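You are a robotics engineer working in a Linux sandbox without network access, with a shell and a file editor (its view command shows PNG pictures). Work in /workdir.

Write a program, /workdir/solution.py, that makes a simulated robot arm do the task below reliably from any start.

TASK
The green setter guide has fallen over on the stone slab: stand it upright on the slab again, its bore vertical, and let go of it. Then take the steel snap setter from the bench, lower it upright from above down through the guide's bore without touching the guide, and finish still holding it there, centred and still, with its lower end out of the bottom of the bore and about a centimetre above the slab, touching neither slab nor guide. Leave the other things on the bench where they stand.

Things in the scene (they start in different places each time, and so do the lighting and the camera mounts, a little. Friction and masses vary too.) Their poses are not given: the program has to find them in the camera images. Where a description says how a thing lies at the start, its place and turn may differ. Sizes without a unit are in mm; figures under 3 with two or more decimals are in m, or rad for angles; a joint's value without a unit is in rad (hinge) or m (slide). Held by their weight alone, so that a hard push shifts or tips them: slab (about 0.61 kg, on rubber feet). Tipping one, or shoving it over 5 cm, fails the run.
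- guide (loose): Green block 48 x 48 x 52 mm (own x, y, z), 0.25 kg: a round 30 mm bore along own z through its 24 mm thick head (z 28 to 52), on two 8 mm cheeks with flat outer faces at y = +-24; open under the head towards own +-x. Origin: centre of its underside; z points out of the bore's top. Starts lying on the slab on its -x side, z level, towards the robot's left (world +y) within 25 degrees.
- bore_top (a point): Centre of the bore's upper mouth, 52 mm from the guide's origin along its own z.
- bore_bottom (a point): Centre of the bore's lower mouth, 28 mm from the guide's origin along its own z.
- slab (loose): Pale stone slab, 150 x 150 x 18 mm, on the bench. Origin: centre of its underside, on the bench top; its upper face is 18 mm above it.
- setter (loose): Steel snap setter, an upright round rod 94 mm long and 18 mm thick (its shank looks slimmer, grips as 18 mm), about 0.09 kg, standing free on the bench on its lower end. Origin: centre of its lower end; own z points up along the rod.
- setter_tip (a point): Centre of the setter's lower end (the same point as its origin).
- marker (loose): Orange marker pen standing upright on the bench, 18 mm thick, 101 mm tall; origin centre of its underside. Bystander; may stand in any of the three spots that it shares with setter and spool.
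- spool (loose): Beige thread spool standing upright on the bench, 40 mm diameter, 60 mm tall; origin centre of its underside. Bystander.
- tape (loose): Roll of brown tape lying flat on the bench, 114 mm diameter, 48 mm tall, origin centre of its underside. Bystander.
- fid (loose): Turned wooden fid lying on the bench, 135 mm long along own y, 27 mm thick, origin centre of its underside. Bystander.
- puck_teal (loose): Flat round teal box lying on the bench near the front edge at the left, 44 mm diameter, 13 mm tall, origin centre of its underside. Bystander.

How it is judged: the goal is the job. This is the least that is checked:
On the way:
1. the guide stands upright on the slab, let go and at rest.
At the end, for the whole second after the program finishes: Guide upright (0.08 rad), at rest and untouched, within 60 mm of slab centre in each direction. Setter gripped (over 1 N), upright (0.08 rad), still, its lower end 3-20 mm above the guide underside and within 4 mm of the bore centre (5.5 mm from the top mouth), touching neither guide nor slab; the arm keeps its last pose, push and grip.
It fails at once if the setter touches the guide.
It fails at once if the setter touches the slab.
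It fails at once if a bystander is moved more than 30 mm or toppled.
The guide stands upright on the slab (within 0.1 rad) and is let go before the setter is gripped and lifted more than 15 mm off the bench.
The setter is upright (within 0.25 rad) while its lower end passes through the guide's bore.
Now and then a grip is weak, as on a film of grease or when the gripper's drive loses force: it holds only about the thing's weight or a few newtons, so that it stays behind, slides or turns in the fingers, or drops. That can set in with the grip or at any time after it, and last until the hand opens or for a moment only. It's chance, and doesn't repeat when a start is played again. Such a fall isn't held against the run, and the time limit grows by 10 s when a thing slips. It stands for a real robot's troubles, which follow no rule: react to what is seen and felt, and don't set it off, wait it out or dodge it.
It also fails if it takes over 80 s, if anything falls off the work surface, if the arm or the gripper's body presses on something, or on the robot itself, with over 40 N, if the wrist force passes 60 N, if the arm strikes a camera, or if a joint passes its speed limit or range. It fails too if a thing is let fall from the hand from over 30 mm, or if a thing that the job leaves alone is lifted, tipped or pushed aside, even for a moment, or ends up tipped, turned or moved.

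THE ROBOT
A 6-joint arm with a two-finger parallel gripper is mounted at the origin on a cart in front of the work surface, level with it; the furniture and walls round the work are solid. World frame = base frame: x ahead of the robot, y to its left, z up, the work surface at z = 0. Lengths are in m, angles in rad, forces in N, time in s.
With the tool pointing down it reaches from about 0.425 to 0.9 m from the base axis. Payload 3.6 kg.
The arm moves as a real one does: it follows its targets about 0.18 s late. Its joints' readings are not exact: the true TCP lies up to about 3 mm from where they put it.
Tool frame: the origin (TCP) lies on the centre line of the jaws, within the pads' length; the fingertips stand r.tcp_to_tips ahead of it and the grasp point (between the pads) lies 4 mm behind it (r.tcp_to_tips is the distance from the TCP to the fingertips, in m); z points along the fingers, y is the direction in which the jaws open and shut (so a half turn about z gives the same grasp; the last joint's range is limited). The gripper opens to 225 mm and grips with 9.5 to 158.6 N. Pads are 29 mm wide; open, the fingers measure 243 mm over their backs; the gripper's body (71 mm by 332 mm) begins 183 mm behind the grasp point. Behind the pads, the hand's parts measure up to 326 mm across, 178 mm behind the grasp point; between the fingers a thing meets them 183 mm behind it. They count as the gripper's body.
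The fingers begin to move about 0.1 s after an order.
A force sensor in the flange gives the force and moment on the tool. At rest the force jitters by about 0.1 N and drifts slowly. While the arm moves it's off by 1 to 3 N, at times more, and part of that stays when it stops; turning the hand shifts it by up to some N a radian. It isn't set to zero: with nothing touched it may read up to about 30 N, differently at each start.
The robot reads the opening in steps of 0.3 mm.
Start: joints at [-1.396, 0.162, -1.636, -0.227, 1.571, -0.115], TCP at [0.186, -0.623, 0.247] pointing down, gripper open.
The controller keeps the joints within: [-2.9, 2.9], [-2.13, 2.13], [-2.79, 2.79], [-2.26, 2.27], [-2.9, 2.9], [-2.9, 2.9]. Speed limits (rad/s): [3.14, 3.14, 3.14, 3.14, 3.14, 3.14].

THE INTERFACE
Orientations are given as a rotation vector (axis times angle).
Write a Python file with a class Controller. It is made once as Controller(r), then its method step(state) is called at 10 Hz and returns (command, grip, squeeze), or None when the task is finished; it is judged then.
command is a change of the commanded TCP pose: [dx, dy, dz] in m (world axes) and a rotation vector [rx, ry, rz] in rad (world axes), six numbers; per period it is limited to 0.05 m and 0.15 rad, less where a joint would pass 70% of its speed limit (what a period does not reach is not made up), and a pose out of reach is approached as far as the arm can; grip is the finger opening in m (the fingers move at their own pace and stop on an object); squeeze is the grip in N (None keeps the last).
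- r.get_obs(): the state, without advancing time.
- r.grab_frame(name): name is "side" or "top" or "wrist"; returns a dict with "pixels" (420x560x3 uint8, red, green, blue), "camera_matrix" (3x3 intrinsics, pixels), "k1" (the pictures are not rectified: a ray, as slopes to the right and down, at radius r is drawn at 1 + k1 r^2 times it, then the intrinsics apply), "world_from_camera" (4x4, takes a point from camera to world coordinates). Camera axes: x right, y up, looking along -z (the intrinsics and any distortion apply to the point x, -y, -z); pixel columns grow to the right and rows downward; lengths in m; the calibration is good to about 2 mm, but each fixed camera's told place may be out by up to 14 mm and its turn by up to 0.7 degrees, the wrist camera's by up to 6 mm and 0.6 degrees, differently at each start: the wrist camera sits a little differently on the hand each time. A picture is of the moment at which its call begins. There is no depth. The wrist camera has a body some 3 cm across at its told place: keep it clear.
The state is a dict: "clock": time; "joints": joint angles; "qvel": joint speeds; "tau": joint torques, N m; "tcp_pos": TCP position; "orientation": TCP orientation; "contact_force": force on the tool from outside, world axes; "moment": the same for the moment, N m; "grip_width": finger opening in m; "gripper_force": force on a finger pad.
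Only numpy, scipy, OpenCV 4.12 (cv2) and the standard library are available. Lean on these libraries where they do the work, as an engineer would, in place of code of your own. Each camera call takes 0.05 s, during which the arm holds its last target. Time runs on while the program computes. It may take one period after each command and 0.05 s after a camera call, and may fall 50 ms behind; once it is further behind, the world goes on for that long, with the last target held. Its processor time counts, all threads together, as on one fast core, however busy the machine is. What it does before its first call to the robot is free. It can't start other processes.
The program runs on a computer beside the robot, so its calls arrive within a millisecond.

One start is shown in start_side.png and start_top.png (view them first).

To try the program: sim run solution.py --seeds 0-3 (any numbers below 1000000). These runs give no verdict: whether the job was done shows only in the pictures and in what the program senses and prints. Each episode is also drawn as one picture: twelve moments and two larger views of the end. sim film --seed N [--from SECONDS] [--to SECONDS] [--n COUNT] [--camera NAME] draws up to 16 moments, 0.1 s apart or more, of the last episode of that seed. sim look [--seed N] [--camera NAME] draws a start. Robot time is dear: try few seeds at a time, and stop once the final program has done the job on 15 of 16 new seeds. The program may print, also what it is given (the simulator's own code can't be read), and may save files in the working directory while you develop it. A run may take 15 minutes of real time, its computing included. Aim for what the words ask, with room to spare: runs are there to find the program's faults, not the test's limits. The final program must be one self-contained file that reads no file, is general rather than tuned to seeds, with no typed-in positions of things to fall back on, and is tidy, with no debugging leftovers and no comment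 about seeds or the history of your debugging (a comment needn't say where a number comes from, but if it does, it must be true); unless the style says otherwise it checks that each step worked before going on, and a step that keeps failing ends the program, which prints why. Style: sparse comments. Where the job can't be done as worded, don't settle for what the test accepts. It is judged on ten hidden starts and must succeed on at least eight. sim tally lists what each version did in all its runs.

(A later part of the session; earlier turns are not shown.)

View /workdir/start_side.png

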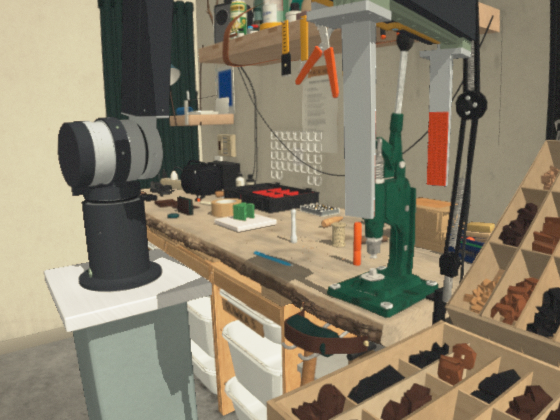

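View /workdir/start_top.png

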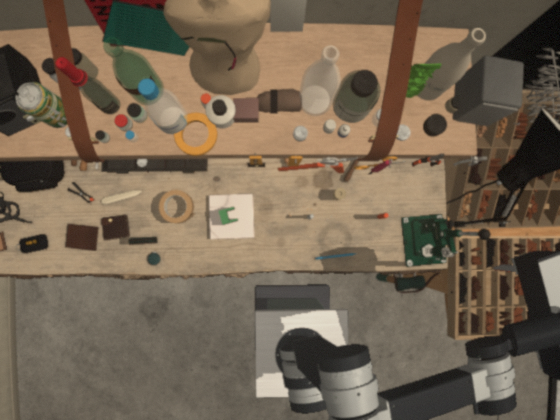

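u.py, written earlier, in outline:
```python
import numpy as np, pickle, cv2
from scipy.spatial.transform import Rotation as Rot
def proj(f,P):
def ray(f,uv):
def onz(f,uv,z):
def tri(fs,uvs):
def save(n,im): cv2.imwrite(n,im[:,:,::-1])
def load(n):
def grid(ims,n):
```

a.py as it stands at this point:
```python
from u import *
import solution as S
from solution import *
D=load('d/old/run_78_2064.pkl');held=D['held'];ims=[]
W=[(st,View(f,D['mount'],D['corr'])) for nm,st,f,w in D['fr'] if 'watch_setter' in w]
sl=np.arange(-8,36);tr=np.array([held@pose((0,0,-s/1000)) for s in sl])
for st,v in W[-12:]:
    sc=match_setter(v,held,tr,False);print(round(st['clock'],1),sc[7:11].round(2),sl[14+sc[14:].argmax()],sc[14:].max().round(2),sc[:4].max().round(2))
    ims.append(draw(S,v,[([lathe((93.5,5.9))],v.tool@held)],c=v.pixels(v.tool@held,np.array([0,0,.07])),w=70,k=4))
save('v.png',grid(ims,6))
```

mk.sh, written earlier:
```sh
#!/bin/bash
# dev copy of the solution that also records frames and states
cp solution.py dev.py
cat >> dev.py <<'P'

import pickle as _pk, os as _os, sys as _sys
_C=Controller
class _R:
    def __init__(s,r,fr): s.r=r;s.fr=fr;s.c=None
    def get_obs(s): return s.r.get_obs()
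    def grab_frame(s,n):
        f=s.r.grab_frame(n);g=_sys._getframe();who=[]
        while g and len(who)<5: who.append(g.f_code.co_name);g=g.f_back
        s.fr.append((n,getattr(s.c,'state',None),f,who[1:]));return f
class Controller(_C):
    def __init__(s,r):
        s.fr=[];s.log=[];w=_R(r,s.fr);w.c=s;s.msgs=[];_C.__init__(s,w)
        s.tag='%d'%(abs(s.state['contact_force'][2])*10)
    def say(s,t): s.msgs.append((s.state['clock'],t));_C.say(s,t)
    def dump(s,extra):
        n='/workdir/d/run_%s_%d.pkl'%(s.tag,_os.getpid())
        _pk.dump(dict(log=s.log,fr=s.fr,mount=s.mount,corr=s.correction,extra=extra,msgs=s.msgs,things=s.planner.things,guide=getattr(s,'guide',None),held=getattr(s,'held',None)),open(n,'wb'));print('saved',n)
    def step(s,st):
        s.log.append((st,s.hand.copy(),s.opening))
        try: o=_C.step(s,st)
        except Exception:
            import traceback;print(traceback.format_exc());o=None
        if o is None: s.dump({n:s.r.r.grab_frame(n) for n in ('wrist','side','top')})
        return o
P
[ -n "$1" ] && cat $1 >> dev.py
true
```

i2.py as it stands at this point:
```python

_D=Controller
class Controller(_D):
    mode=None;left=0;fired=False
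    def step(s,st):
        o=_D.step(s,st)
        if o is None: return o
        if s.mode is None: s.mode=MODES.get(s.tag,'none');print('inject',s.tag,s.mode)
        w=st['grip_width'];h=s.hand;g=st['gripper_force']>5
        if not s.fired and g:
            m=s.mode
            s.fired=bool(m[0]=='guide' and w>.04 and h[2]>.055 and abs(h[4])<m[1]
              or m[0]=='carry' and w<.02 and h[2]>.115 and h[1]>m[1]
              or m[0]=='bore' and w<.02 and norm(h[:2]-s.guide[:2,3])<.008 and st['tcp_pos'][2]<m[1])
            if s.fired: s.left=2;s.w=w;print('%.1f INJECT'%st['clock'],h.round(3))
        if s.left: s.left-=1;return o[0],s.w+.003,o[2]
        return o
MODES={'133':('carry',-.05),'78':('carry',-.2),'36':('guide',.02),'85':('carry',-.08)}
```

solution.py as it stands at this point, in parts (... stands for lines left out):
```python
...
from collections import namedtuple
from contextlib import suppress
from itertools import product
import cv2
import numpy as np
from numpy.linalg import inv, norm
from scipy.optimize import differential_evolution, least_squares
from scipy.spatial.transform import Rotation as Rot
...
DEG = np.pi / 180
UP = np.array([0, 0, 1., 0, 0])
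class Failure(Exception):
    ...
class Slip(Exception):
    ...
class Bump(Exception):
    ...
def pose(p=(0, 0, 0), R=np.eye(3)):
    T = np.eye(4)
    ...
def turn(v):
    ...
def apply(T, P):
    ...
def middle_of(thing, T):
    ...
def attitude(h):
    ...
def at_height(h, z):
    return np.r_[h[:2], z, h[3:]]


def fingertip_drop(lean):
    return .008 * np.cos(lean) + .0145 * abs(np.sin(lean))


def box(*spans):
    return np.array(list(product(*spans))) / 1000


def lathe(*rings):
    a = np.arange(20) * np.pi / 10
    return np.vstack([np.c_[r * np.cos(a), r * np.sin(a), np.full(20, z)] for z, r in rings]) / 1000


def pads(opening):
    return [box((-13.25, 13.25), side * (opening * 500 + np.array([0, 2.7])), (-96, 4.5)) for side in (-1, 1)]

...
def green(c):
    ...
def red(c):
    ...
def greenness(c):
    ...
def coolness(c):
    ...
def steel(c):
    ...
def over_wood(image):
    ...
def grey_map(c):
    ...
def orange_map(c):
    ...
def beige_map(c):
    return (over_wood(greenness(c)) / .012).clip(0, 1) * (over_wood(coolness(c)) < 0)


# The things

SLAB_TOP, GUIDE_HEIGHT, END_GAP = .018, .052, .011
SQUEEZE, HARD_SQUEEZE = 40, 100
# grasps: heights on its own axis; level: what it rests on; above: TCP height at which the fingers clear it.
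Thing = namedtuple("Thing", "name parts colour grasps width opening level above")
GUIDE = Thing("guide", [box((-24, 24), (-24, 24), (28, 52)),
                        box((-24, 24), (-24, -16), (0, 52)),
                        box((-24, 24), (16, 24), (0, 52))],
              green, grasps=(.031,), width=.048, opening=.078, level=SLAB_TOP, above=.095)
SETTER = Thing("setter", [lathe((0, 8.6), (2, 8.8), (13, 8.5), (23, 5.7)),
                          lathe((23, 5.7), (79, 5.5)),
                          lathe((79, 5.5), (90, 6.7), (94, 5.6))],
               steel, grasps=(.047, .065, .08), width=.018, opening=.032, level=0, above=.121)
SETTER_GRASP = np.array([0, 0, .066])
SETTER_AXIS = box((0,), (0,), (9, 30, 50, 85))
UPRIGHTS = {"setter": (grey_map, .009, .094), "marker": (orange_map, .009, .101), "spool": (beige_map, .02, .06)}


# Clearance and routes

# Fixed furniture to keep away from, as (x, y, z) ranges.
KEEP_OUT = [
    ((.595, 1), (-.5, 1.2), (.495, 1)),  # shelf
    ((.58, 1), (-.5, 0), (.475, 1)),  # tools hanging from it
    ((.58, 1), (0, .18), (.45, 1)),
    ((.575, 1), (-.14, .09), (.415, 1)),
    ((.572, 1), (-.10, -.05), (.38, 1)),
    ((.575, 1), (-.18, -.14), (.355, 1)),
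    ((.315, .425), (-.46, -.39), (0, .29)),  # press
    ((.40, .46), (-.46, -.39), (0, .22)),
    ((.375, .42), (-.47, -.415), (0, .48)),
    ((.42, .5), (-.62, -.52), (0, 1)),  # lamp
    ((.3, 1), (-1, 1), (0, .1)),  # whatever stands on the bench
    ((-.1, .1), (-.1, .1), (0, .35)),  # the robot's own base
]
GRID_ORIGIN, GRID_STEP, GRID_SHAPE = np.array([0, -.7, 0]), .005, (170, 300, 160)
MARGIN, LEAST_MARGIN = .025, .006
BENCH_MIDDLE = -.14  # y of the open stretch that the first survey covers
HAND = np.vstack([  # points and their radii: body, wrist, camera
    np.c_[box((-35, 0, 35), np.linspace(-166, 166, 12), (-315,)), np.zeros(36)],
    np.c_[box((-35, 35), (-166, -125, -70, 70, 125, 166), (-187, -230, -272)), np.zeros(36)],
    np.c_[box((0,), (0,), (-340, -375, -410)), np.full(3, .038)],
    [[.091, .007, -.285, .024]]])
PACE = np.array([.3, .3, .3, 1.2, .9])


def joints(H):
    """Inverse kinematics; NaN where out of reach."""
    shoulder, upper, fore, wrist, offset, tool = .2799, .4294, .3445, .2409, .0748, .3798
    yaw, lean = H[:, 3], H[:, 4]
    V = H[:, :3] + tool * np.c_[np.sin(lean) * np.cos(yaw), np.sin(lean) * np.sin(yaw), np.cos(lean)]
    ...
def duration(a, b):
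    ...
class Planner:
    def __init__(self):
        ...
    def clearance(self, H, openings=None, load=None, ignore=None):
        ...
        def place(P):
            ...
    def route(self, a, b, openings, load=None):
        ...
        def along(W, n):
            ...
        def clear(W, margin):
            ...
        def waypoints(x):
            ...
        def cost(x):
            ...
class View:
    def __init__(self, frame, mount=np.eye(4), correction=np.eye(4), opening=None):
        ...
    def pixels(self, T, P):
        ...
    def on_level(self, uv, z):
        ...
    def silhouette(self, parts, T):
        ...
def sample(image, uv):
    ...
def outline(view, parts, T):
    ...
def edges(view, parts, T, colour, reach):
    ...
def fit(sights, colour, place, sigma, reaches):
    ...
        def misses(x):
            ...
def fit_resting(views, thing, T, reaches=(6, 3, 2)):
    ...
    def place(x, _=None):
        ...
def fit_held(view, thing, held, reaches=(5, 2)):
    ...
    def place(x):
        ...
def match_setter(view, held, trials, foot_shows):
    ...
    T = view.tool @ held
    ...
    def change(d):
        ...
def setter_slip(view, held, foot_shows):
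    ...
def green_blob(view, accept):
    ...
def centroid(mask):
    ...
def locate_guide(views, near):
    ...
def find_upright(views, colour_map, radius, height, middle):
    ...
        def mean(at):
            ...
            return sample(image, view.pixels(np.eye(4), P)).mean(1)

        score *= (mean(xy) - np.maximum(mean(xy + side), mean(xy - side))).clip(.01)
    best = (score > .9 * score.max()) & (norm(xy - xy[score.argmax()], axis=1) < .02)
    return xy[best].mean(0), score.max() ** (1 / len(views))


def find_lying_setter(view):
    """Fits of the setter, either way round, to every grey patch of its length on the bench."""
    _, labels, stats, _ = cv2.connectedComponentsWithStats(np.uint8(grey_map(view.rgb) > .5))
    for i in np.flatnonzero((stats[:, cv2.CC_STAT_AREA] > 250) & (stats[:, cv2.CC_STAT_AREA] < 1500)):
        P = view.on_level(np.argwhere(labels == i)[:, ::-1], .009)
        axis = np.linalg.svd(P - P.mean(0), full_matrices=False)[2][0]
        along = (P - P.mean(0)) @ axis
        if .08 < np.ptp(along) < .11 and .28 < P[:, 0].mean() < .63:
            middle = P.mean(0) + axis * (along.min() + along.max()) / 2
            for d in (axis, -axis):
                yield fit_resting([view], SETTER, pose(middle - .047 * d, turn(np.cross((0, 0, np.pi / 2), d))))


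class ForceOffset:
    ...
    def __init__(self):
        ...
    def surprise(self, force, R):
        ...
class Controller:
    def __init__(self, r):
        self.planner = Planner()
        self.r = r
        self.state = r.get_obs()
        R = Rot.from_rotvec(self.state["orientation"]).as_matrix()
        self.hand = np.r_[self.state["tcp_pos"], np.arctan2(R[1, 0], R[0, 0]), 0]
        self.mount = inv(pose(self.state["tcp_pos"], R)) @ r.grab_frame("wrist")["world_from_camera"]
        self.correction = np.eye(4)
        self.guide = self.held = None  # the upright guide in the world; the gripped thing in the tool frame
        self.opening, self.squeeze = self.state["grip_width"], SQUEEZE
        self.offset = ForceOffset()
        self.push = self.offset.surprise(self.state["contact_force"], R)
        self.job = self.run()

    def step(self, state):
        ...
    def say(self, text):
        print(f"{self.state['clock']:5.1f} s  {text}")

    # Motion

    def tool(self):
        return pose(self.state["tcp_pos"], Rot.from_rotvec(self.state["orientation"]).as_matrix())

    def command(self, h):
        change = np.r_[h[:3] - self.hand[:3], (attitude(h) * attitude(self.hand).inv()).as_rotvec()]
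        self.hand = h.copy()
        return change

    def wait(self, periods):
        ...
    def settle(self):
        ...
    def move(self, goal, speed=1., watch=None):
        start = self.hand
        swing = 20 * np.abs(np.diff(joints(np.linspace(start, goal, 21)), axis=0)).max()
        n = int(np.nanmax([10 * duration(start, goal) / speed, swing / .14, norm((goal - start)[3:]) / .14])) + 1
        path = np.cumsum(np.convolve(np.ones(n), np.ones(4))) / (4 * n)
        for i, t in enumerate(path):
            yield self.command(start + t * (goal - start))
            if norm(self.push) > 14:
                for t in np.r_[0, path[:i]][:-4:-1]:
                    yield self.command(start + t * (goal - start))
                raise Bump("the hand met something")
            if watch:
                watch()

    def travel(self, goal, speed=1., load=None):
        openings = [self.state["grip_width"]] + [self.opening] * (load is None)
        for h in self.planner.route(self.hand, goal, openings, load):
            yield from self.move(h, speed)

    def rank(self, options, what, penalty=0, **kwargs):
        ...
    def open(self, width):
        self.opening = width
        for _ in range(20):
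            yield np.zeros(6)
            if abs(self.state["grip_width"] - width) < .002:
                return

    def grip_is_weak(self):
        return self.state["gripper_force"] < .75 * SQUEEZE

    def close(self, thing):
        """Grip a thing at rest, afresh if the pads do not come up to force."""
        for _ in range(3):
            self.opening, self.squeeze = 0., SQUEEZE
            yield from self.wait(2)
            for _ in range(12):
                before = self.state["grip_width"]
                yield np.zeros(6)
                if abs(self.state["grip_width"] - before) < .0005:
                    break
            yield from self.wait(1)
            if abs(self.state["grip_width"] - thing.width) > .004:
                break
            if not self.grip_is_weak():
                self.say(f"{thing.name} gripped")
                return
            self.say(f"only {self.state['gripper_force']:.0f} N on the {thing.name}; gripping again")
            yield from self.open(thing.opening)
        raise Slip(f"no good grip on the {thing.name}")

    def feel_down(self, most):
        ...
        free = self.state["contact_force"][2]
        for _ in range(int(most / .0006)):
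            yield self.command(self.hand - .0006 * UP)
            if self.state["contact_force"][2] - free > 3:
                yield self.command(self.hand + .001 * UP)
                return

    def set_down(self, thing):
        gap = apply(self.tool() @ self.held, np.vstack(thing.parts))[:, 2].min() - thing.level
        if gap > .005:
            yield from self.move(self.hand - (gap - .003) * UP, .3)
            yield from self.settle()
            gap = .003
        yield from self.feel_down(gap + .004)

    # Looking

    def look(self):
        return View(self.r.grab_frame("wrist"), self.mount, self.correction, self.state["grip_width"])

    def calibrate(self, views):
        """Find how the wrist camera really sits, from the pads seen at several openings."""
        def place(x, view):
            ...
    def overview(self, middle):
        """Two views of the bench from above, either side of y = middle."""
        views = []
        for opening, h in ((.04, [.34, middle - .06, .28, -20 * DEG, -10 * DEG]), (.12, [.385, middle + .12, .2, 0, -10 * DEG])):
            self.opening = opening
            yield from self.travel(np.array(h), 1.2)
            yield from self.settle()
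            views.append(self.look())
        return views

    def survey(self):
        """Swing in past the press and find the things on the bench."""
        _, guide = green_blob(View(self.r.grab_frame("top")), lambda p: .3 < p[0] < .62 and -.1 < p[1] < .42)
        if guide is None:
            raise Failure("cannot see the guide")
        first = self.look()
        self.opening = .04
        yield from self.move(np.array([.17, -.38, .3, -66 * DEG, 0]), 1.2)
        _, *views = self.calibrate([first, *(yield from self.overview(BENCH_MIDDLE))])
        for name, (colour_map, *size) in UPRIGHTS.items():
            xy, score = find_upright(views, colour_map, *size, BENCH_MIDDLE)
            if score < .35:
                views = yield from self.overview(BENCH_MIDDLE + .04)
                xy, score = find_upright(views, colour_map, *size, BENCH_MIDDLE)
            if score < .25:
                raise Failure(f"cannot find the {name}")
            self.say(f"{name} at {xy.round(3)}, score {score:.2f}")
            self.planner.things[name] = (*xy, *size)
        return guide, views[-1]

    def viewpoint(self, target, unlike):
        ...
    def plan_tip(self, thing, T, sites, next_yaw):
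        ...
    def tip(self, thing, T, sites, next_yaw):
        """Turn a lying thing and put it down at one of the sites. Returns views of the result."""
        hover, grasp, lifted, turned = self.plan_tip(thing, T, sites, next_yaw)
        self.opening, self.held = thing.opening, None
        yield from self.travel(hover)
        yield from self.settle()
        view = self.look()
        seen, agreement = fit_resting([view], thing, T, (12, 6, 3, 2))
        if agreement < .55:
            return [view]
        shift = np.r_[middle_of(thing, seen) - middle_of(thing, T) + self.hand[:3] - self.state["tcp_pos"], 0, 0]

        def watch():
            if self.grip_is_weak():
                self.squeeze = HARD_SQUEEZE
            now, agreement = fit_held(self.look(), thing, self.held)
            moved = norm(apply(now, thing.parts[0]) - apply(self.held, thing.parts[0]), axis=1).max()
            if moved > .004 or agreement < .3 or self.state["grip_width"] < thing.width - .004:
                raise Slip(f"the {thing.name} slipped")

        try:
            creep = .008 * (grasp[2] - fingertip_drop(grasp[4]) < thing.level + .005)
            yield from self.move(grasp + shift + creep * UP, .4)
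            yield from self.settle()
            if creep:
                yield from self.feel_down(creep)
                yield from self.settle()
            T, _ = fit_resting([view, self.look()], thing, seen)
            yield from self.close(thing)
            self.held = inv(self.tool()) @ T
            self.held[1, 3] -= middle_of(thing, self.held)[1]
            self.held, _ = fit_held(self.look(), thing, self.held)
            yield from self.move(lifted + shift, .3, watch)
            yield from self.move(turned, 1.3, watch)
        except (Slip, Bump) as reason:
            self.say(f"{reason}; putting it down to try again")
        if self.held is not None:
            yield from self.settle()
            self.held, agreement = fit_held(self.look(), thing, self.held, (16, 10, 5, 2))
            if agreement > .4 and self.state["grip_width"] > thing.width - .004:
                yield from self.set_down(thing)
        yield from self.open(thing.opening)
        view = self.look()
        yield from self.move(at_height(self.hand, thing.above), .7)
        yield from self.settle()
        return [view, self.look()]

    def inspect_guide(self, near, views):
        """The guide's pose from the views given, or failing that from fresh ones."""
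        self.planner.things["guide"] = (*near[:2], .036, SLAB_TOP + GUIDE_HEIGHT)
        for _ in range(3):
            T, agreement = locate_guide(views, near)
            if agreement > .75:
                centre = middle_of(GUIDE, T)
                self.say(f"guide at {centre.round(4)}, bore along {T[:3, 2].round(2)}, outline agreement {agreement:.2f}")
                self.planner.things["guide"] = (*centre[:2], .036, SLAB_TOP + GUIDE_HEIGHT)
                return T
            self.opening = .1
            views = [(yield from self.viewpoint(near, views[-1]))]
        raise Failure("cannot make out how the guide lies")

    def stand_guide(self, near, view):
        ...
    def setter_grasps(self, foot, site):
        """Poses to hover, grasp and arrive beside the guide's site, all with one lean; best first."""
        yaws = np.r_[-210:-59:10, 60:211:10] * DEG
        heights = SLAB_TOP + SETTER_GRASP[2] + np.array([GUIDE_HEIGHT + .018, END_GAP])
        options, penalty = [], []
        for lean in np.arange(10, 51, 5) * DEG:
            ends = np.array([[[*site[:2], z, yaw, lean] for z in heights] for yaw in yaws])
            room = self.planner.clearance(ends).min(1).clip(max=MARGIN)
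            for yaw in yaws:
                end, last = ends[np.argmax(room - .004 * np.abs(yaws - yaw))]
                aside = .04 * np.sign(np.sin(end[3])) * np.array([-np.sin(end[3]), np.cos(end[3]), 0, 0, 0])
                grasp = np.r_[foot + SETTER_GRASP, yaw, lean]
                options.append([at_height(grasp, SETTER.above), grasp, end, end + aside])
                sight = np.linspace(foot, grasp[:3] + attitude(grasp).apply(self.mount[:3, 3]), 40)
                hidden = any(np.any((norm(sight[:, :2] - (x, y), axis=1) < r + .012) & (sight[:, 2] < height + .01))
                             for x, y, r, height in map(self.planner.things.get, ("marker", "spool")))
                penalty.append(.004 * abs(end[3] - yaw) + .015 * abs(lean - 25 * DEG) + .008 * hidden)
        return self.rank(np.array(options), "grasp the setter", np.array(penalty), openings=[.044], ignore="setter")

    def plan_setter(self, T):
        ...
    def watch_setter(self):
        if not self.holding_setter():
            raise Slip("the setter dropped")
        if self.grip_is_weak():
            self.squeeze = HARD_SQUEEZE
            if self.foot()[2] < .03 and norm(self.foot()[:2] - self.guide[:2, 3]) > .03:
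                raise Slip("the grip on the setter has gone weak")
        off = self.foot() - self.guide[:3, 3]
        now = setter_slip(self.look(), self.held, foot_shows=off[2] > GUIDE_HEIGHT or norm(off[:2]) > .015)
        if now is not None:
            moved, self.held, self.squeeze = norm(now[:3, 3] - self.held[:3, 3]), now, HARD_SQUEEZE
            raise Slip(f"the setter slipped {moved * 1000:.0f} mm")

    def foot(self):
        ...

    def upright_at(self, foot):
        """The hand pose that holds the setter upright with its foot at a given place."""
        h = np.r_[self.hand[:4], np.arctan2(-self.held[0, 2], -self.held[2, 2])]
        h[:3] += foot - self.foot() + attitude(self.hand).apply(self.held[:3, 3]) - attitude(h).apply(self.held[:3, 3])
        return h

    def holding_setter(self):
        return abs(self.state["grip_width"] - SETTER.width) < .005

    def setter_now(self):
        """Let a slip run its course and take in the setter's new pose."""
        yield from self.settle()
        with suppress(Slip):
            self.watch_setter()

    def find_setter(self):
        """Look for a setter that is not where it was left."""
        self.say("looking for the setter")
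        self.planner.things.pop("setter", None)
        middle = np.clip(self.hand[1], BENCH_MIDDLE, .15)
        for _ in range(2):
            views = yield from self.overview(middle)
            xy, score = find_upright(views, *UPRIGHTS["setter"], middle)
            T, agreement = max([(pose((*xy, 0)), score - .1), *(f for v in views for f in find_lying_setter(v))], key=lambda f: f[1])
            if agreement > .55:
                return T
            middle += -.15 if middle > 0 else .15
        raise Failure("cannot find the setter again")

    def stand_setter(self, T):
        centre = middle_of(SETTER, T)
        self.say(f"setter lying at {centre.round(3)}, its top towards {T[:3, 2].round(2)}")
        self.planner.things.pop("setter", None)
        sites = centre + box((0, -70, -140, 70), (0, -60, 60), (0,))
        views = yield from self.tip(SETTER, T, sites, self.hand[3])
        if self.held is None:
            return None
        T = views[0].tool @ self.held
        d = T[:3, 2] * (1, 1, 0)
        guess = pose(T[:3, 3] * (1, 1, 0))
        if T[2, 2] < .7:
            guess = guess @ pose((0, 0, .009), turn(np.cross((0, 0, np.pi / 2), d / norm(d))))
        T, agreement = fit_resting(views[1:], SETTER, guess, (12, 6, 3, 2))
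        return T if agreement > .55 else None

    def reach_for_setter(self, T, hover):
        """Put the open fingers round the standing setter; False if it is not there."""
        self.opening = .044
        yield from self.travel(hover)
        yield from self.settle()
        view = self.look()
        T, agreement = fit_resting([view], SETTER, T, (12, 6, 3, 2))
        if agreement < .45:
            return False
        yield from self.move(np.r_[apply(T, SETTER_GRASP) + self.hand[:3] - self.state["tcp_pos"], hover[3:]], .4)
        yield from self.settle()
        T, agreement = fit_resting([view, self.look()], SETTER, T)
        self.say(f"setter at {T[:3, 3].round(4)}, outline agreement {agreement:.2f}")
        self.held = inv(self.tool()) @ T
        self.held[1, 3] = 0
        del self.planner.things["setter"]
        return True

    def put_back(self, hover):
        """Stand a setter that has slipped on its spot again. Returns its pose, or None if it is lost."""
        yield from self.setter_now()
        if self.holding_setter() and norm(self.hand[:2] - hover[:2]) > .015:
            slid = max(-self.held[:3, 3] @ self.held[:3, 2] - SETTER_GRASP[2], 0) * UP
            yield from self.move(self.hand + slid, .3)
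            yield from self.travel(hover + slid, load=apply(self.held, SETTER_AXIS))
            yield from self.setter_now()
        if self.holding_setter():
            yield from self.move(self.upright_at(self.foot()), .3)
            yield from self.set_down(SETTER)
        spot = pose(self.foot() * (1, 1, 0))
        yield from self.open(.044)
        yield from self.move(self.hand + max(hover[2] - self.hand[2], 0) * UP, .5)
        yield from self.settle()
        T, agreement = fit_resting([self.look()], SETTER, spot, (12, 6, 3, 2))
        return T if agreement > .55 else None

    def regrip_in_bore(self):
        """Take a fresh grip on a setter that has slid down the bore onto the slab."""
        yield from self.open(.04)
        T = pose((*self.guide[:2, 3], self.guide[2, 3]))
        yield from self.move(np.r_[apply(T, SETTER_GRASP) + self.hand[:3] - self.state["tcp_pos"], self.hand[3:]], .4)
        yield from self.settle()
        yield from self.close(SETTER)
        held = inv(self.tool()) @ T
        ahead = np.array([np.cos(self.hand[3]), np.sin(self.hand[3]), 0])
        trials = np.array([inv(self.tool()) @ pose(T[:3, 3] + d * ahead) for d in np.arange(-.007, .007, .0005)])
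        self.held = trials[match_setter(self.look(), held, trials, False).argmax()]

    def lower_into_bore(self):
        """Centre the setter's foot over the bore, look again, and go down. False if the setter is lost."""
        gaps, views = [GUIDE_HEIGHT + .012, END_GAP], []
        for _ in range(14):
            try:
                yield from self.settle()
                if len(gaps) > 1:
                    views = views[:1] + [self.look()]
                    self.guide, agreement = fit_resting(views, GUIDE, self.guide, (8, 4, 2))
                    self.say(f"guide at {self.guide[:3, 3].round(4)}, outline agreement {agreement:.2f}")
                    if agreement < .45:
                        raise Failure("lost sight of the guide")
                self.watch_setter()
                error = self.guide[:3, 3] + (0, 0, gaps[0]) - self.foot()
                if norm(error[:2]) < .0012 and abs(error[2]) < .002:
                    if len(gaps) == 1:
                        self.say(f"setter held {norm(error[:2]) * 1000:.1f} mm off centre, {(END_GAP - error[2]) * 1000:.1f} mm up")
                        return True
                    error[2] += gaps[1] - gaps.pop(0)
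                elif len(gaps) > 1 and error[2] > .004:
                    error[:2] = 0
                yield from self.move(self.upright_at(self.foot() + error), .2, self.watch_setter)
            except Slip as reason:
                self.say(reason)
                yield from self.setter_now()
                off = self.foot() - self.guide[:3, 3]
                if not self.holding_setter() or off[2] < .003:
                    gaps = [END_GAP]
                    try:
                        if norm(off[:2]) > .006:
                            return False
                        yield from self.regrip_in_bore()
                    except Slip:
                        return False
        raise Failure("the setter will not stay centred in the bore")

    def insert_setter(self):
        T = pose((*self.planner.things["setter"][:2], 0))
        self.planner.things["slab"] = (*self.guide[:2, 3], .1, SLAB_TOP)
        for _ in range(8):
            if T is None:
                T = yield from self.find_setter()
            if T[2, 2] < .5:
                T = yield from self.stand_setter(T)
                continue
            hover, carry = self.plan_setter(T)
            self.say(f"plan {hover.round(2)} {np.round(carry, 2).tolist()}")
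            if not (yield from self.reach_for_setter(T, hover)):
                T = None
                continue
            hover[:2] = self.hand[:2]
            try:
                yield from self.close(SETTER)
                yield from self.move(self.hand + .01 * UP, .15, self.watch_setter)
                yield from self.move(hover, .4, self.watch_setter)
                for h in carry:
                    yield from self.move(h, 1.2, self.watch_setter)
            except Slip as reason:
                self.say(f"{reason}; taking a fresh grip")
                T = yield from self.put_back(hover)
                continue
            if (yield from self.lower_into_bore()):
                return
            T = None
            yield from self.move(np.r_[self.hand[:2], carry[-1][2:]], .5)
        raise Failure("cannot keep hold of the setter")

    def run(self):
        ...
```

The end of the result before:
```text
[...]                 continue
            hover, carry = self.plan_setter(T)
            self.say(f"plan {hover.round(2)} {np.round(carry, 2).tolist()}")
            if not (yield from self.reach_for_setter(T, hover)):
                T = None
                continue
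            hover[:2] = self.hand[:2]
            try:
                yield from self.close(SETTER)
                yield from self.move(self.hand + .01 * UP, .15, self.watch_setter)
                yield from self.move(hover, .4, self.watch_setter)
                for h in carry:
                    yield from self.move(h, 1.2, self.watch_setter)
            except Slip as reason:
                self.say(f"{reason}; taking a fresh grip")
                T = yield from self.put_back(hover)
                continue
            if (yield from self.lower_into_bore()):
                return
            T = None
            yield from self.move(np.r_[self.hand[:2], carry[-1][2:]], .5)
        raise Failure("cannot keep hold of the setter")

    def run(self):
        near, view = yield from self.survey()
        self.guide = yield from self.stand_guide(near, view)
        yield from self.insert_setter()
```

```bash
cd /workdir; python3 - <<'E'
s=open('solution.py').read()
def rp(a,b,n=1):
    global s
    assert s.count(a)==n,(a,s.count(a))
    s=s.replace(a,b)
rp('''        shift = np.r_[middle_of(thing, seen) - middle_of(thing, T) + self.hand[:3] - self.state["tcp_pos"], 0, 0]
''','''        change = seen @ inv(T)
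        shift = np.r_[apply(change, grasp[:3]) - grasp[:3] + self.sag(), np.arctan2(change[1, 0], change[0, 0]), 0]
''')
rp(' + self.hand[:3] - self.state["tcp_pos"]'," + self.sag()",2)
rp('''    def command(self, h):''','''    def sag(self):
        return self.hand[:3] - self.state["tcp_pos"]

    def command(self, h):''')
rp('''            self.say(f"plan {hover.round(2)} {np.round(carry, 2).tolist()}")\n''',"")
rp("end, last = ends[np.argmax(room - .004 * np.abs(yaws - yaw))]","end = ends[np.argmax(room - .004 * np.abs(yaws - yaw)), 0]")
rp('''                    self.say(f"guide at {self.guide[:3, 3].round(4)}, outline agreement {agreement:.2f}")\n''',"")
rp("T = pose((*self.guide[:2, 3], self.guide[2, 3]))","T = pose(self.guide[:3, 3])")
rp('''        held = inv(self.tool()) @ T
        ahead''','''        ahead''')
rp("match_setter(self.look(), held, trials, False)","match_setter(self.look(), inv(self.tool()) @ T, trials, False)")
rp('''                    gaps = [END_GAP]
                    try:
                        if norm(off[:2]) > .006:
                            return False
                        yield from self.regrip_in_bore()
                    except Slip:
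                        return False
''','''                    if norm(off[:2]) > .006:
                        return False
                    gaps = [END_GAP]
                    yield from self.regrip_in_bore()
''')
rp('''        self.say(f"setter at {T[:3, 3].round(4)}, outline agreement {agreement:.2f}")
''','''        self.say(f"setter between the fingers, outline agreement {agreement:.2f}")
''')
rp('''self.say(f"guide at {centre.round(4)}, bore''','''self.say(f"guide at {centre.round(3)}, bore''')
rp('''{xy.round(3)}, score {score:.2f}")''','''{xy.round(3)}, match {score:.2f}")''')
rp('''            T, agreement = max([(pose((*xy, 0)), score - .1), *(f for v in views for f in find_lying_setter(v))], key=lambda f: f[1])
''','''            lying = [found for view in views for found in find_lying_setter(view)]
            T, agreement = max([(pose((*xy, 0)), score - .1), *lying], key=lambda found: found[1])
''')
rp('''            for d in (axis, -axis):
                yield fit_resting([view], SETTER, pose(middle - .047 * d, turn(np.cross((0, 0, np.pi / 2), d))))''','''            for d in (axis, -axis):
                yield fit_resting([view], SETTER, lying_setter(middle - .047 * d, d))''')
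rp('''def find_lying_setter(view):''','''def lying_setter(foot, towards):
    return pose((*foot[:2], SETTER.width / 2), turn(np.cross((0, 0, np.pi / 2), towards) / norm(towards[:2])))


def find_lying_setter(view):''')
rp('''        d = T[:3, 2] * (1, 1, 0)
        guess = pose(T[:3, 3] * (1, 1, 0))
        if T[2, 2] < .7:
            guess = guess @ pose((0, 0, .009), turn(np.cross((0, 0, np.pi / 2), d / norm(d))))
''','''        guess = pose(T[:3, 3] * (1, 1, 0)) if T[2, 2] > .7 else lying_setter(T[:3, 3], T[:3, 2])
''')
rp("PACE = np.array([.3, .3, .3, 1.2, .9])","PACE = np.array([.3, .3, .3, 1.2, .9])  # m/s and rad/s")
rp('''def box(*spans):
''','''def box(*spans):
    """Every combination of the x, y and z values, from mm to m."""
''')
rp('''def lathe(*rings):
''','''def lathe(*rings):
    """Circles of (height, radius) about z, from mm to m."""
''')
open('solution.py','w').write(s)
E
cat > i2.py <<'E'

_D=Controller
MODES={'36':[('guide',-.25),('fcarry',0.0)],'61':[('fbeside',0),('fbore',.12)]}
class Controller(_D):
    modes=None;left=0
    def step(s,st):
        o=_D.step(s,st)
        if o is None: return o
        if s.modes is None: s.modes=list(MODES.get(s.tag,[]));print('inject',s.tag,s.modes)
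        w=st['grip_width'];h=s.hand;g=st['gripper_force']>5
        if s.modes and g:
            m=s.modes[0]
            if (m[0]=='guide' and w>.04 and h[2]>.055 and h[4]<m[1]
              or m[0]=='fcarry' and w<.02 and h[2]>.115 and h[1]>m[1]
              or m[0]=='fbeside' and w<.02 and .01<norm(h[:2]-s.guide[:2,3])<.03
              or m[0]=='fbore' and w<.02 and norm(h[:2]-s.guide[:2,3])<.008 and st['tcp_pos'][2]<m[1]):
                print('%.1f INJECT'%st['clock'],s.modes.pop(0),h.round(3))
                if m[0]=='guide': s.left=2;s.w=w
                else: s.held=s.held@pose((0,0,.008))
        if s.left: s.left-=1;return o[0],s.w+.003,o[2]
        return o
E
mv d/run_* d/old; ./mk.sh i2.py; sim run dev.py --seeds 14,15 | grep -v "match\|off by"; python3 -m pyflakes solution.py; awk 'length>130' solution.py
```

```text
seed 14: ran (16.28 s, 0.38 s of it while the program computed)
  peaks (forces smoothed over 0.04 s; joint_speed as a share of its limit): {'wrist_N': 31.69, 'joint_speed': 0.27}
  printed:
    inject 36 [('guide', -0.25), ('fcarry', 0.0)]
      4.5 s  guide at [0.431 0.216 0.042], bore along [-0.29  0.96  0.  ], outline agreement 0.99
     10.8 s  guide gripped
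    13.5 INJECT ('guide', -0.25) [ 0.431  0.216  0.063  1.869 -0.332]
     13.8 s  the guide slipped; putting it down to try again
     14.8 s  stopped: the hand met something
    saved /workdir/d/run_36_2572.pkl
seed 15: ran (36.8 s, 1.35 s of it while the program computed)
  peaks (forces smoothed over 0.04 s; joint_speed as a share of its limit): {'wrist_N': 9.42, 'joint_speed': 0.43}
  printed:
    inject 61 [('fbeside', 0), ('fbore', 0.12)]
      4.6 s  guide at [0.416 0.185 0.042], bore along [0. 1. 0.], outline agreement 0.82
     10.6 s  guide gripped
     17.8 s  guide at [0.417 0.186 0.049], bore along [0. 0. 1.], outline agreement 0.90
     22.5 s  setter between the fingers, outline agreement 1.00
     23.1 s  setter gripped
    28.8 INJECT ('fbeside', 0) [ 0.393  0.194  0.152 -1.92   0.436]
     29.0 s  the setter slipped 8 mm
    32.6 INJECT ('fbore', 0.12) [ 0.417  0.185  0.104 -1.92   0.436]
     32.8 s  the setter slipped 8 mm
     34.7 s  setter held 0.1 mm off centre, 11.0 mm up
     34.7 s  done
    saved /workdir/d/run_61_2573.pkl
seed 14 drawn, picture: /workdir/pics/film_23_14.png
seed 15 drawn, picture: /workdir/pics/film_23_15.png
2 run
    trials = np.array([pose(R=turn((0, tilt, 0))) @ held for tilt in tilts])[:, None] @ np.array([pose((0, 0, -s)) for s in slides])
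                        self.say(f"setter held {norm(error[:2]) * 1000:.1f} mm off centre, {(END_GAP - error[2]) * 1000:.1f} mm up")
```

```bash
cd /workdir; cat > a.py <<'E'
from u import *
import solution as S
from solution import *
D=load('d/run_36_2572.pkl')
for st,h,o in D['log']:
    if 13.2<st['clock']: print(round(st['clock'],2),h,st['tcp_pos'][2].round(4),st['contact_force'].round(1),round(st['gripper_force'],1),round(st['grip_width'],4),o)
V=[View(f,D['mount'],D['corr']) for nm,st,f,w in D['fr'][-4:]]
print(V[-1].tool@D['held'], apply(V[-1].tool@D['held'],np.vstack(GUIDE.parts))[:,2].min())
save('v.png',grid([draw(S,v,[(GUIDE.parts,v.tool@D['held'])],w=110,k=4) for v in V],4))
E
python3 a.py
```

View /workdir/v.png

```text
13.33 [ 0.4312  0.2162  0.0628  1.8702 -0.1222] 0.0642 [ 8.7  8.2 -6.5] 40.0 0.0479 0.0
13.48 [ 0.4311  0.2163  0.0629  1.8699 -0.2269] 0.065 [ 7.4  8.7 -7.8] 40.0 0.0479 0.0
13.63 [ 0.4309  0.2163  0.063   1.8695 -0.3316] 0.0659 [ 8.4  9.1 -5.2] 40.0 0.0479 0.0
13.78 [ 0.4308  0.2164  0.063   1.8691 -0.4363] 0.0657 [ 9.8  8.9 -2.7] 0.1 0.0507 0.0
13.93 [ 0.4308  0.2164  0.063   1.8691 -0.4363] 0.0653 [10.1  6.4 -3.8] 0.2 0.051 0.0
14.03 [ 0.4308  0.2164  0.063   1.8691 -0.4363] 0.0656 [ 9.5  6.1 -1.2] 98.6 0.0479 0.0
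14.13 [ 0.4308  0.2164  0.063   1.8691 -0.4363] 0.0657 [8.9 6.2 3. ] 98.6 0.0479 0.0
14.23 [ 0.4308  0.2164  0.063   1.8691 -0.4363] 0.0657 [8.3 6.7 4.9] 98.6 0.0479 0.0
14.33 [ 0.4308  0.2164  0.063   1.8691 -0.4363] 0.0657 [8.3 6.3 5. ] 98.6 0.0479 0.0
14.48 [ 0.4308  0.2164  0.0618  1.8691 -0.4363] 0.0656 [8.3 6.2 7. ] 98.6 0.0479 0.0
14.58 [ 0.4308  0.2164  0.0606  1.8691 -0.4363] 0.0654 [ 8.8  3.8 19.4] 98.8 0.0479 0.0
14.68 [ 0.4308  0.2164  0.0618  1.8691 -0.4363] 0.0654 [ 5.7  3.5 28.2] 98.9 0.0479 0.0
14.78 [ 0.4308  0.2164  0.063   1.8691 -0.4363] 0.0654 [ 5.6  3.3 27.7] 98.9 0.0479 0.0
[[ 0.2836  0.9558 -0.0774  0.4362]
 [-0.9254  0.2939  0.2391  0.204 ]
 [ 0.2513  0.0038  0.9679  0.032 ]
 [ 0.      0.      0.      1.    ]] 0.025889328487761175
```

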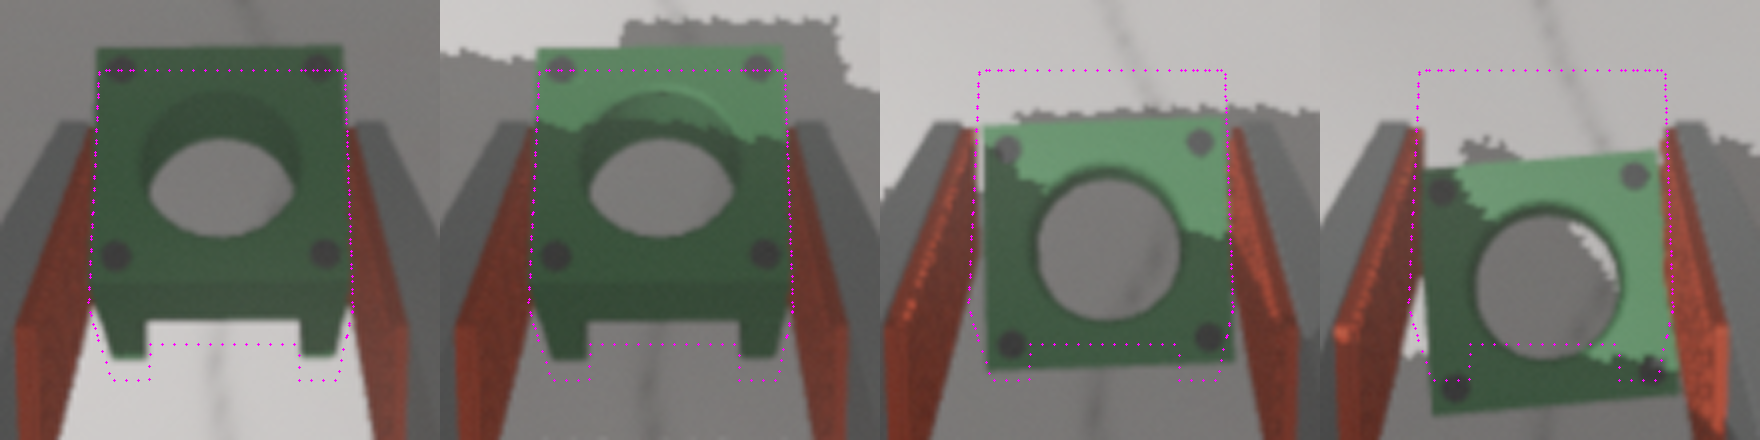

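```bash
cd /workdir; python3 - <<'E'
s=open('solution.py').read()
def rp(a,b,n=1):
    global s
    assert s.count(a)==n,(a,s.count(a))
    s=s.replace(a,b)
def between(a,b,new):
    global s
    i=s.index(a);j=s.index(b,i) if b else len(s)
    s=s[:i]+new+s[j:]
rp("SQUEEZE, HARD_SQUEEZE = 40, 100\n","HARD_SQUEEZE = 100\n")
rp("width opening level above","width squeeze opening level above")
rp("width=.048, ","width=.048, squeeze=30, ");rp("width=.018, ","width=.018, squeeze=40, ")
rp('self.state["grip_width"], SQUEEZE','self.state["grip_width"], None')
rp('''    def grip_is_weak(self):
        return self.state["gripper_force"] < .75 * SQUEEZE''','''    def grip_is_weak(self, thing):
        return self.state["gripper_force"] < .75 * thing.squeeze''')
rp("0., SQUEEZE","0., thing.squeeze")
rp("if not self.grip_is_weak():","if not self.grip_is_weak(thing):")
rp('''            if self.grip_is_weak():
                self.squeeze = HARD_SQUEEZE
            now,''','''            now,''')
rp("if self.grip_is_weak():","if self.grip_is_weak(SETTER):")
between("        for i, t in enumerate(path):","    def travel(",'''        for i, t in enumerate(path):
            yield self.command(start + t * (goal - start))
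            try:
                if norm(self.push) > 14:
                    raise Bump("the hand met something")
                if watch:
                    watch()
            except (Bump, Slip) as reason:
                # The arm trails its target: take back the steps that it has yet to make.
                for t in np.r_[0, path[:i]][::-1][:3 if isinstance(reason, Bump) else 1]:
                    yield self.command(start + t * (goal - start))
                raise

''')
between("    def set_down(","    # Looking",'''    def set_down(self, thing, doubt):
        """Lower the thing in the hand onto its support, the last doubt of the way by feel."""
        gap = apply(self.tool() @ self.held, np.vstack(thing.parts))[:, 2].min() - thing.level
        with suppress(Bump):
            if gap > doubt + .002:
                yield from self.move(self.hand - (gap - doubt) * UP, .3)
                yield from self.settle()
                gap = doubt
            yield from self.feel_down(gap + .004)

''')
between("        except (Slip, Bump) as reason:\n            self.say(f\"{reason}; putting","        yield from self.open(thing.opening)\n        view",'''            yield from self.settle()
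            watch()
            yield from self.set_down(thing, .003)
        except (Slip, Bump) as reason:
            self.say(f"{reason}; putting it down to try again")
            if self.held is not None:
                yield from self.settle()
                self.held, _ = fit_held(self.look(), thing, self.held, (16, 10, 5, 2))
                if self.holding(thing):
                    yield from self.set_down(thing, .03)
''')
rp('or self.state["grip_width"] < thing.width - .004:','or not self.holding(thing):')
rp('''    def holding_setter(self):
        return abs(self.state["grip_width"] - SETTER.width) < .005

''','')
s=s.replace("self.holding_setter()","self.holding(SETTER)")
rp('''    def grip_is_weak(''','''    def holding(self, thing):
        return abs(self.state["grip_width"] - thing.width) < .004

    def grip_is_weak(''')
rp('if abs(self.state["grip_width"] - thing.width) > .004:','if not self.holding(thing):')
rp("self.set_down(SETTER)","self.set_down(SETTER, .012)")
rp('''    trials = np.array([pose(R=turn((0, tilt, 0))) @ held for tilt in tilts])[:, None] @ np.array([pose((0, 0, -s)) for s in slides])
    trials = trials.reshape(-1, 4, 4)
''','''    tilted = np.array([pose(R=turn((0, tilt, 0))) @ held for tilt in tilts])
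    trials = (tilted[:, None] @ np.array([pose((0, 0, -s)) for s in slides])).reshape(-1, 4, 4)
''')
rp('''                        self.say(f"setter held {norm(error[:2]) * 1000:.1f} mm off centre, {(END_GAP - error[2]) * 1000:.1f} mm up")
''','''                        aside, up = 1000 * norm(error[:2]), 1000 * (END_GAP - error[2])
                        self.say(f"setter held {aside:.1f} mm off centre, {up:.1f} mm above the slab")
''')
open('solution.py','w').write(s)
E
sed -i "s/^MODES=.*/MODES={'36':[('guide',-.25),('fcarry',0.0)],'133':[('guide',.0),('fcarry',0.1)]}/" i2.py; mv d/run_* d/old; ./mk.sh i2.py; sim run dev.py --seeds 10,14 | grep -v "match\|off by"; sed -n '/^class ForceOffset/,/def plan_tip/p' solution.py
```

```text
seed 10: ran (59.56 s, 1.81 s of it while the program computed)
  peaks (forces smoothed over 0.04 s; joint_speed as a share of its limit): {'wrist_N': 18.28, 'joint_speed': 0.34}
  printed:
    inject 133 [('guide', 0.0), ('fcarry', 0.1)]
      4.6 s  guide at [0.468 0.194 0.042], bore along [-0.14  0.99  0.  ], outline agreement 0.96
     10.7 s  guide gripped
    12.6 INJECT ('guide', 0.0) [ 0.469  0.193  0.063  1.715 -0.07 ]
     13.4 s  the guide slipped; putting it down to try again
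     16.3 s  guide at [0.473 0.199 0.043], bore along [-0.14  0.99  0.  ], outline agreement 0.99
     21.0 s  guide gripped
     28.4 s  guide at [0.469 0.195 0.049], bore along [0. 0. 1.], outline agreement 0.98
     34.2 s  setter between the fingers, outline agreement 0.98
     34.9 s  setter gripped
    37.9 INJECT ('fcarry', 0.1) [0.427 0.117 0.145 1.571 0.698]
     38.1 s  the setter slipped 8 mm; taking a fresh grip
     48.4 s  setter between the fingers, outline agreement 0.97
     49.0 s  setter gripped
     57.2 s  setter held 0.2 mm off centre, 11.2 mm above the slab
     57.2 s  done
    saved /workdir/d/run_133_2659.pkl
seed 14: ran (50.06 s, 1.46 s of it while the program computed)
  peaks (forces smoothed over 0.04 s; joint_speed as a share of its limit): {'wrist_N': 19.04, 'joint_speed': 0.27}
  printed:
    inject 36 [('guide', -0.25), ('fcarry', 0.0)]
      4.5 s  guide at [0.431 0.216 0.042], bore along [-0.29  0.96  0.  ], outline agreement 0.99
     10.9 s  guide gripped
    13.6 INJECT ('guide', -0.25) [ 0.431  0.216  0.063  1.87  -0.332]
     14.0 s  the guide slipped; putting it down to try again
     16.8 s  guide at [0.441 0.199 0.049], bore along [0. 0. 1.], outline agreement 1.00
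     21.5 s  setter between the fingers, outline agreement 0.97
     22.1 s  setter gripped
    26.1 INJECT ('fcarry', 0.0) [0.39  0.009 0.193 1.889 0.436]
     26.4 s  the setter slipped 8 mm; taking a fresh grip
     38.1 s  setter between the fingers, outline agreement 0.97
     38.8 s  only 4 N on the setter; gripping again
     39.6 s  setter gripped
     47.8 s  setter held 0.1 mm off centre, 11.1 mm above the slab
     47.8 s  done
    saved /workdir/d/run_36_2658.pkl
seed 10 drawn, picture: /workdir/pics/film_25_10.png
seed 14 drawn, picture: /workdir/pics/film_25_14.png
2 run
class ForceOffset:
    """Kalman filter for the force sensor's offset: one part fixed in the world, one turning with the hand."""

    def __init__(self):
        self.x, self.P = np.zeros(6), 400 * np.eye(6)

    def surprise(self, force, R):
        H = np.c_[np.eye(3), R]
        self.P += np.diag([.15] * 3 + [.02] * 3)
        miss = force - H @ self.x
        gain = self.P @ H.T @ inv(H @ self.P @ H.T + 3 * np.eye(3))
        self.x += gain @ miss
        self.P -= gain @ H @ self.P
        return miss


class Controller:
    def __init__(self, r):
        self.planner = Planner()
        self.r = r
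        self.state = r.get_obs()
        R = Rot.from_rotvec(self.state["orientation"]).as_matrix()
        self.hand = np.r_[self.state["tcp_pos"], np.arctan2(R[1, 0], R[0, 0]), 0]
        self.mount = inv(pose(self.state["tcp_pos"], R)) @ r.grab_frame("wrist")["world_from_camera"]
        self.correction = np.eye(4)
        self.guide = self.held = None  # the upright guide in the world; the gripped thing in the tool frame
        self.opening, self.squeeze = self.state["grip_width"], None
        self.offset = ForceOffset()
        self.push = self.offset.surprise(self.state["contact_force"], R)
        self.job = self.run()

    def step(self, state):
        self.state = state
        self.push = self.offset.surprise(state["contact_force"], self.tool()[:3, :3])
        try:
            return next(self.job), self.opening, self.squeeze
        except StopIteration:
            self.say("done")
        except (Failure, Bump, Slip) as reason:
            self.say(f"stopped: {reason}")
        return None

    def say(self, text):
        print(f"{self.state['clock']:5.1f} s  {text}")

    # Motion

    def tool(self):
        return pose(self.state["tcp_pos"], Rot.from_rotvec(self.state["orientation"]).as_matrix())

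    def sag(self):
        return self.hand[:3] - self.state["tcp_pos"]

    def command(self, h):
        change = np.r_[h[:3] - self.hand[:3], (attitude(h) * attitude(self.hand).inv()).as_rotvec()]
        self.hand = h.copy()
        return change

    def wait(self, periods):
        for _ in range(periods):
            yield np.zeros(6)

    def settle(self):
        yield from self.wait(3)
        for _ in range(8):
            if np.abs(self.state["qvel"]).max() < .008:
                break
            yield np.zeros(6)

    def move(self, goal, speed=1., watch=None):
        start = self.hand
        swing = 20 * np.abs(np.diff(joints(np.linspace(start, goal, 21)), axis=0)).max()
        n = int(np.nanmax([10 * duration(start, goal) / speed, swing / .14, norm((goal - start)[3:]) / .14])) + 1
        path = np.cumsum(np.convolve(np.ones(n), np.ones(4))) / (4 * n)
        for i, t in enumerate(path):
            yield self.command(start + t * (goal - start))
            try:
                if norm(self.push) > 14:
                    raise Bump("the hand met something")
                if watch:
                    watch()
            except (Bump, Slip) as reason:
                # The arm trails its target: take back the steps that it has yet to make.
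                for t in np.r_[0, path[:i]][::-1][:3 if isinstance(reason, Bump) else 1]:
                    yield self.command(start + t * (goal - start))
                raise

    def travel(self, goal, speed=1., load=None):
        openings = [self.state["grip_width"]] + [self.opening] * (load is None)
        for h in self.planner.route(self.hand, goal, openings, load):
            yield from self.move(h, speed)

    def rank(self, options, what, penalty=0, **kwargs):
        """Sequences of poses that are clear, those with room to spare that start nearby first."""
        room = self.planner.clearance(options, **kwargs).min(1)
        order = np.argsort(.003 * duration(self.hand, options[:, 0]) + penalty - room.clip(0, MARGIN) ** .5 * .3)
        if room.max() < LEAST_MARGIN:
            raise Failure(f"no room to {what}")
        return options[order[room[order] >= LEAST_MARGIN]]

    def open(self, width):
        self.opening = width
        for _ in range(20):
            yield np.zeros(6)
            if abs(self.state["grip_width"] - width) < .002:
                return

    def holding(self, thing):
        return abs(self.state["grip_width"] - thing.width) < .004

    def grip_is_weak(self, thing):
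        return self.state["gripper_force"] < .75 * thing.squeeze

    def close(self, thing):
        """Grip a thing at rest, afresh if the pads do not come up to force."""
        for _ in range(3):
            self.opening, self.squeeze = 0., thing.squeeze
            yield from self.wait(2)
            for _ in range(12):
                before = self.state["grip_width"]
                yield np.zeros(6)
                if abs(self.state["grip_width"] - before) < .0005:
                    break
            yield from self.wait(1)
            if not self.holding(thing):
                break
            if not self.grip_is_weak(thing):
                self.say(f"{thing.name} gripped")
                return
            self.say(f"only {self.state['gripper_force']:.0f} N on the {thing.name}; gripping again")
            yield from self.open(thing.opening)
        raise Slip(f"no good grip on the {thing.name}")

    def feel_down(self, most):
        """Creep down until something pushes back."""
        free = self.state["contact_force"][2]
        for _ in range(int(most / .0006)):
            yield self.command(self.hand - .0006 * UP)
            if self.state["contact_force"][2] - free > 3:
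                yield self.command(self.hand + .001 * UP)
                return

    def set_down(self, thing, doubt):
        """Lower the thing in the hand onto its support, the last doubt of the way by feel."""
        gap = apply(self.tool() @ self.held, np.vstack(thing.parts))[:, 2].min() - thing.level
        with suppress(Bump):
            if gap > doubt + .002:
                yield from self.move(self.hand - (gap - doubt) * UP, .3)
                yield from self.settle()
                gap = doubt
            yield from self.feel_down(gap + .004)

    # Looking

    def look(self):
        return View(self.r.grab_frame("wrist"), self.mount, self.correction, self.state["grip_width"])

    def calibrate(self, views):
        """Find how the wrist camera really sits, from the pads seen at several openings."""
        def place(x, view):
            return view.camera @ inv(self.mount @ pose(x[:3], turn(x[3:])))

        x, agreement = fit([(v, pads(v.opening)) for v in views], red, place, [.005] * 3 + [.01] * 3, (14, 8, 4, 2, 2))
        if agreement < .6:
            raise Failure("cannot calibrate the wrist camera on the pads")
        self.say(f"wrist camera off by {np.round(x[:3] * 1000, 1)} mm")
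        self.correction = pose(x[:3], turn(x[3:]))
        return [View(v.frame, self.mount, self.correction, v.opening) for v in views]

    def overview(self, middle):
        """Two views of the bench from above, either side of y = middle."""
        views = []
        for opening, h in ((.04, [.34, middle - .06, .28, -20 * DEG, -10 * DEG]), (.12, [.385, middle + .12, .2, 0, -10 * DEG])):
            self.opening = opening
            yield from self.travel(np.array(h), 1.2)
            yield from self.settle()
            views.append(self.look())
        return views

    def survey(self):
        """Swing in past the press and find the things on the bench."""
        _, guide = green_blob(View(self.r.grab_frame("top")), lambda p: .3 < p[0] < .62 and -.1 < p[1] < .42)
        if guide is None:
            raise Failure("cannot see the guide")
        first = self.look()
        self.opening = .04
        yield from self.move(np.array([.17, -.38, .3, -66 * DEG, 0]), 1.2)
        _, *views = self.calibrate([first, *(yield from self.overview(BENCH_MIDDLE))])
        for name, (colour_map, *size) in UPRIGHTS.items():
            xy, score = find_upright(views, colour_map, *size, BENCH_MIDDLE)
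            if score < .35:
                views = yield from self.overview(BENCH_MIDDLE + .04)
                xy, score = find_upright(views, colour_map, *size, BENCH_MIDDLE)
            if score < .25:
                raise Failure(f"cannot find the {name}")
            self.say(f"{name} at {xy.round(3)}, match {score:.2f}")
            self.planner.things[name] = (*xy, *size)
        return guide, views[-1]

    def viewpoint(self, target, unlike):
        """Go to a nearby pose that looks at the target, from another side than the view unlike."""
        H = np.array([[*target[:2], .125, yaw * DEG, lean * DEG] for yaw in range(-195, 196, 15) for lean in range(-30, 41, 10)])
        H[:, :2] += .05 * np.tan(H[:, 4:]) * np.c_[np.cos(H[:, 3]), np.sin(H[:, 3])]
        rays = np.vstack([H[:, :3] + attitude(H).apply(self.mount[:3, 3]), unlike.camera[:3, 3]]) - target
        rays /= norm(rays, axis=1, keepdims=True)
        penalty = 1. * (rays[:-1] @ rays[-1] > np.cos(20 * DEG))
        yield from self.travel(self.rank(H[:, None], "look", penalty, openings=[self.opening])[0, 0])
        yield from self.settle()
        return self.look()

    # Standing things up

    def plan_tip(self, thing, T, sites, next_yaw):
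```

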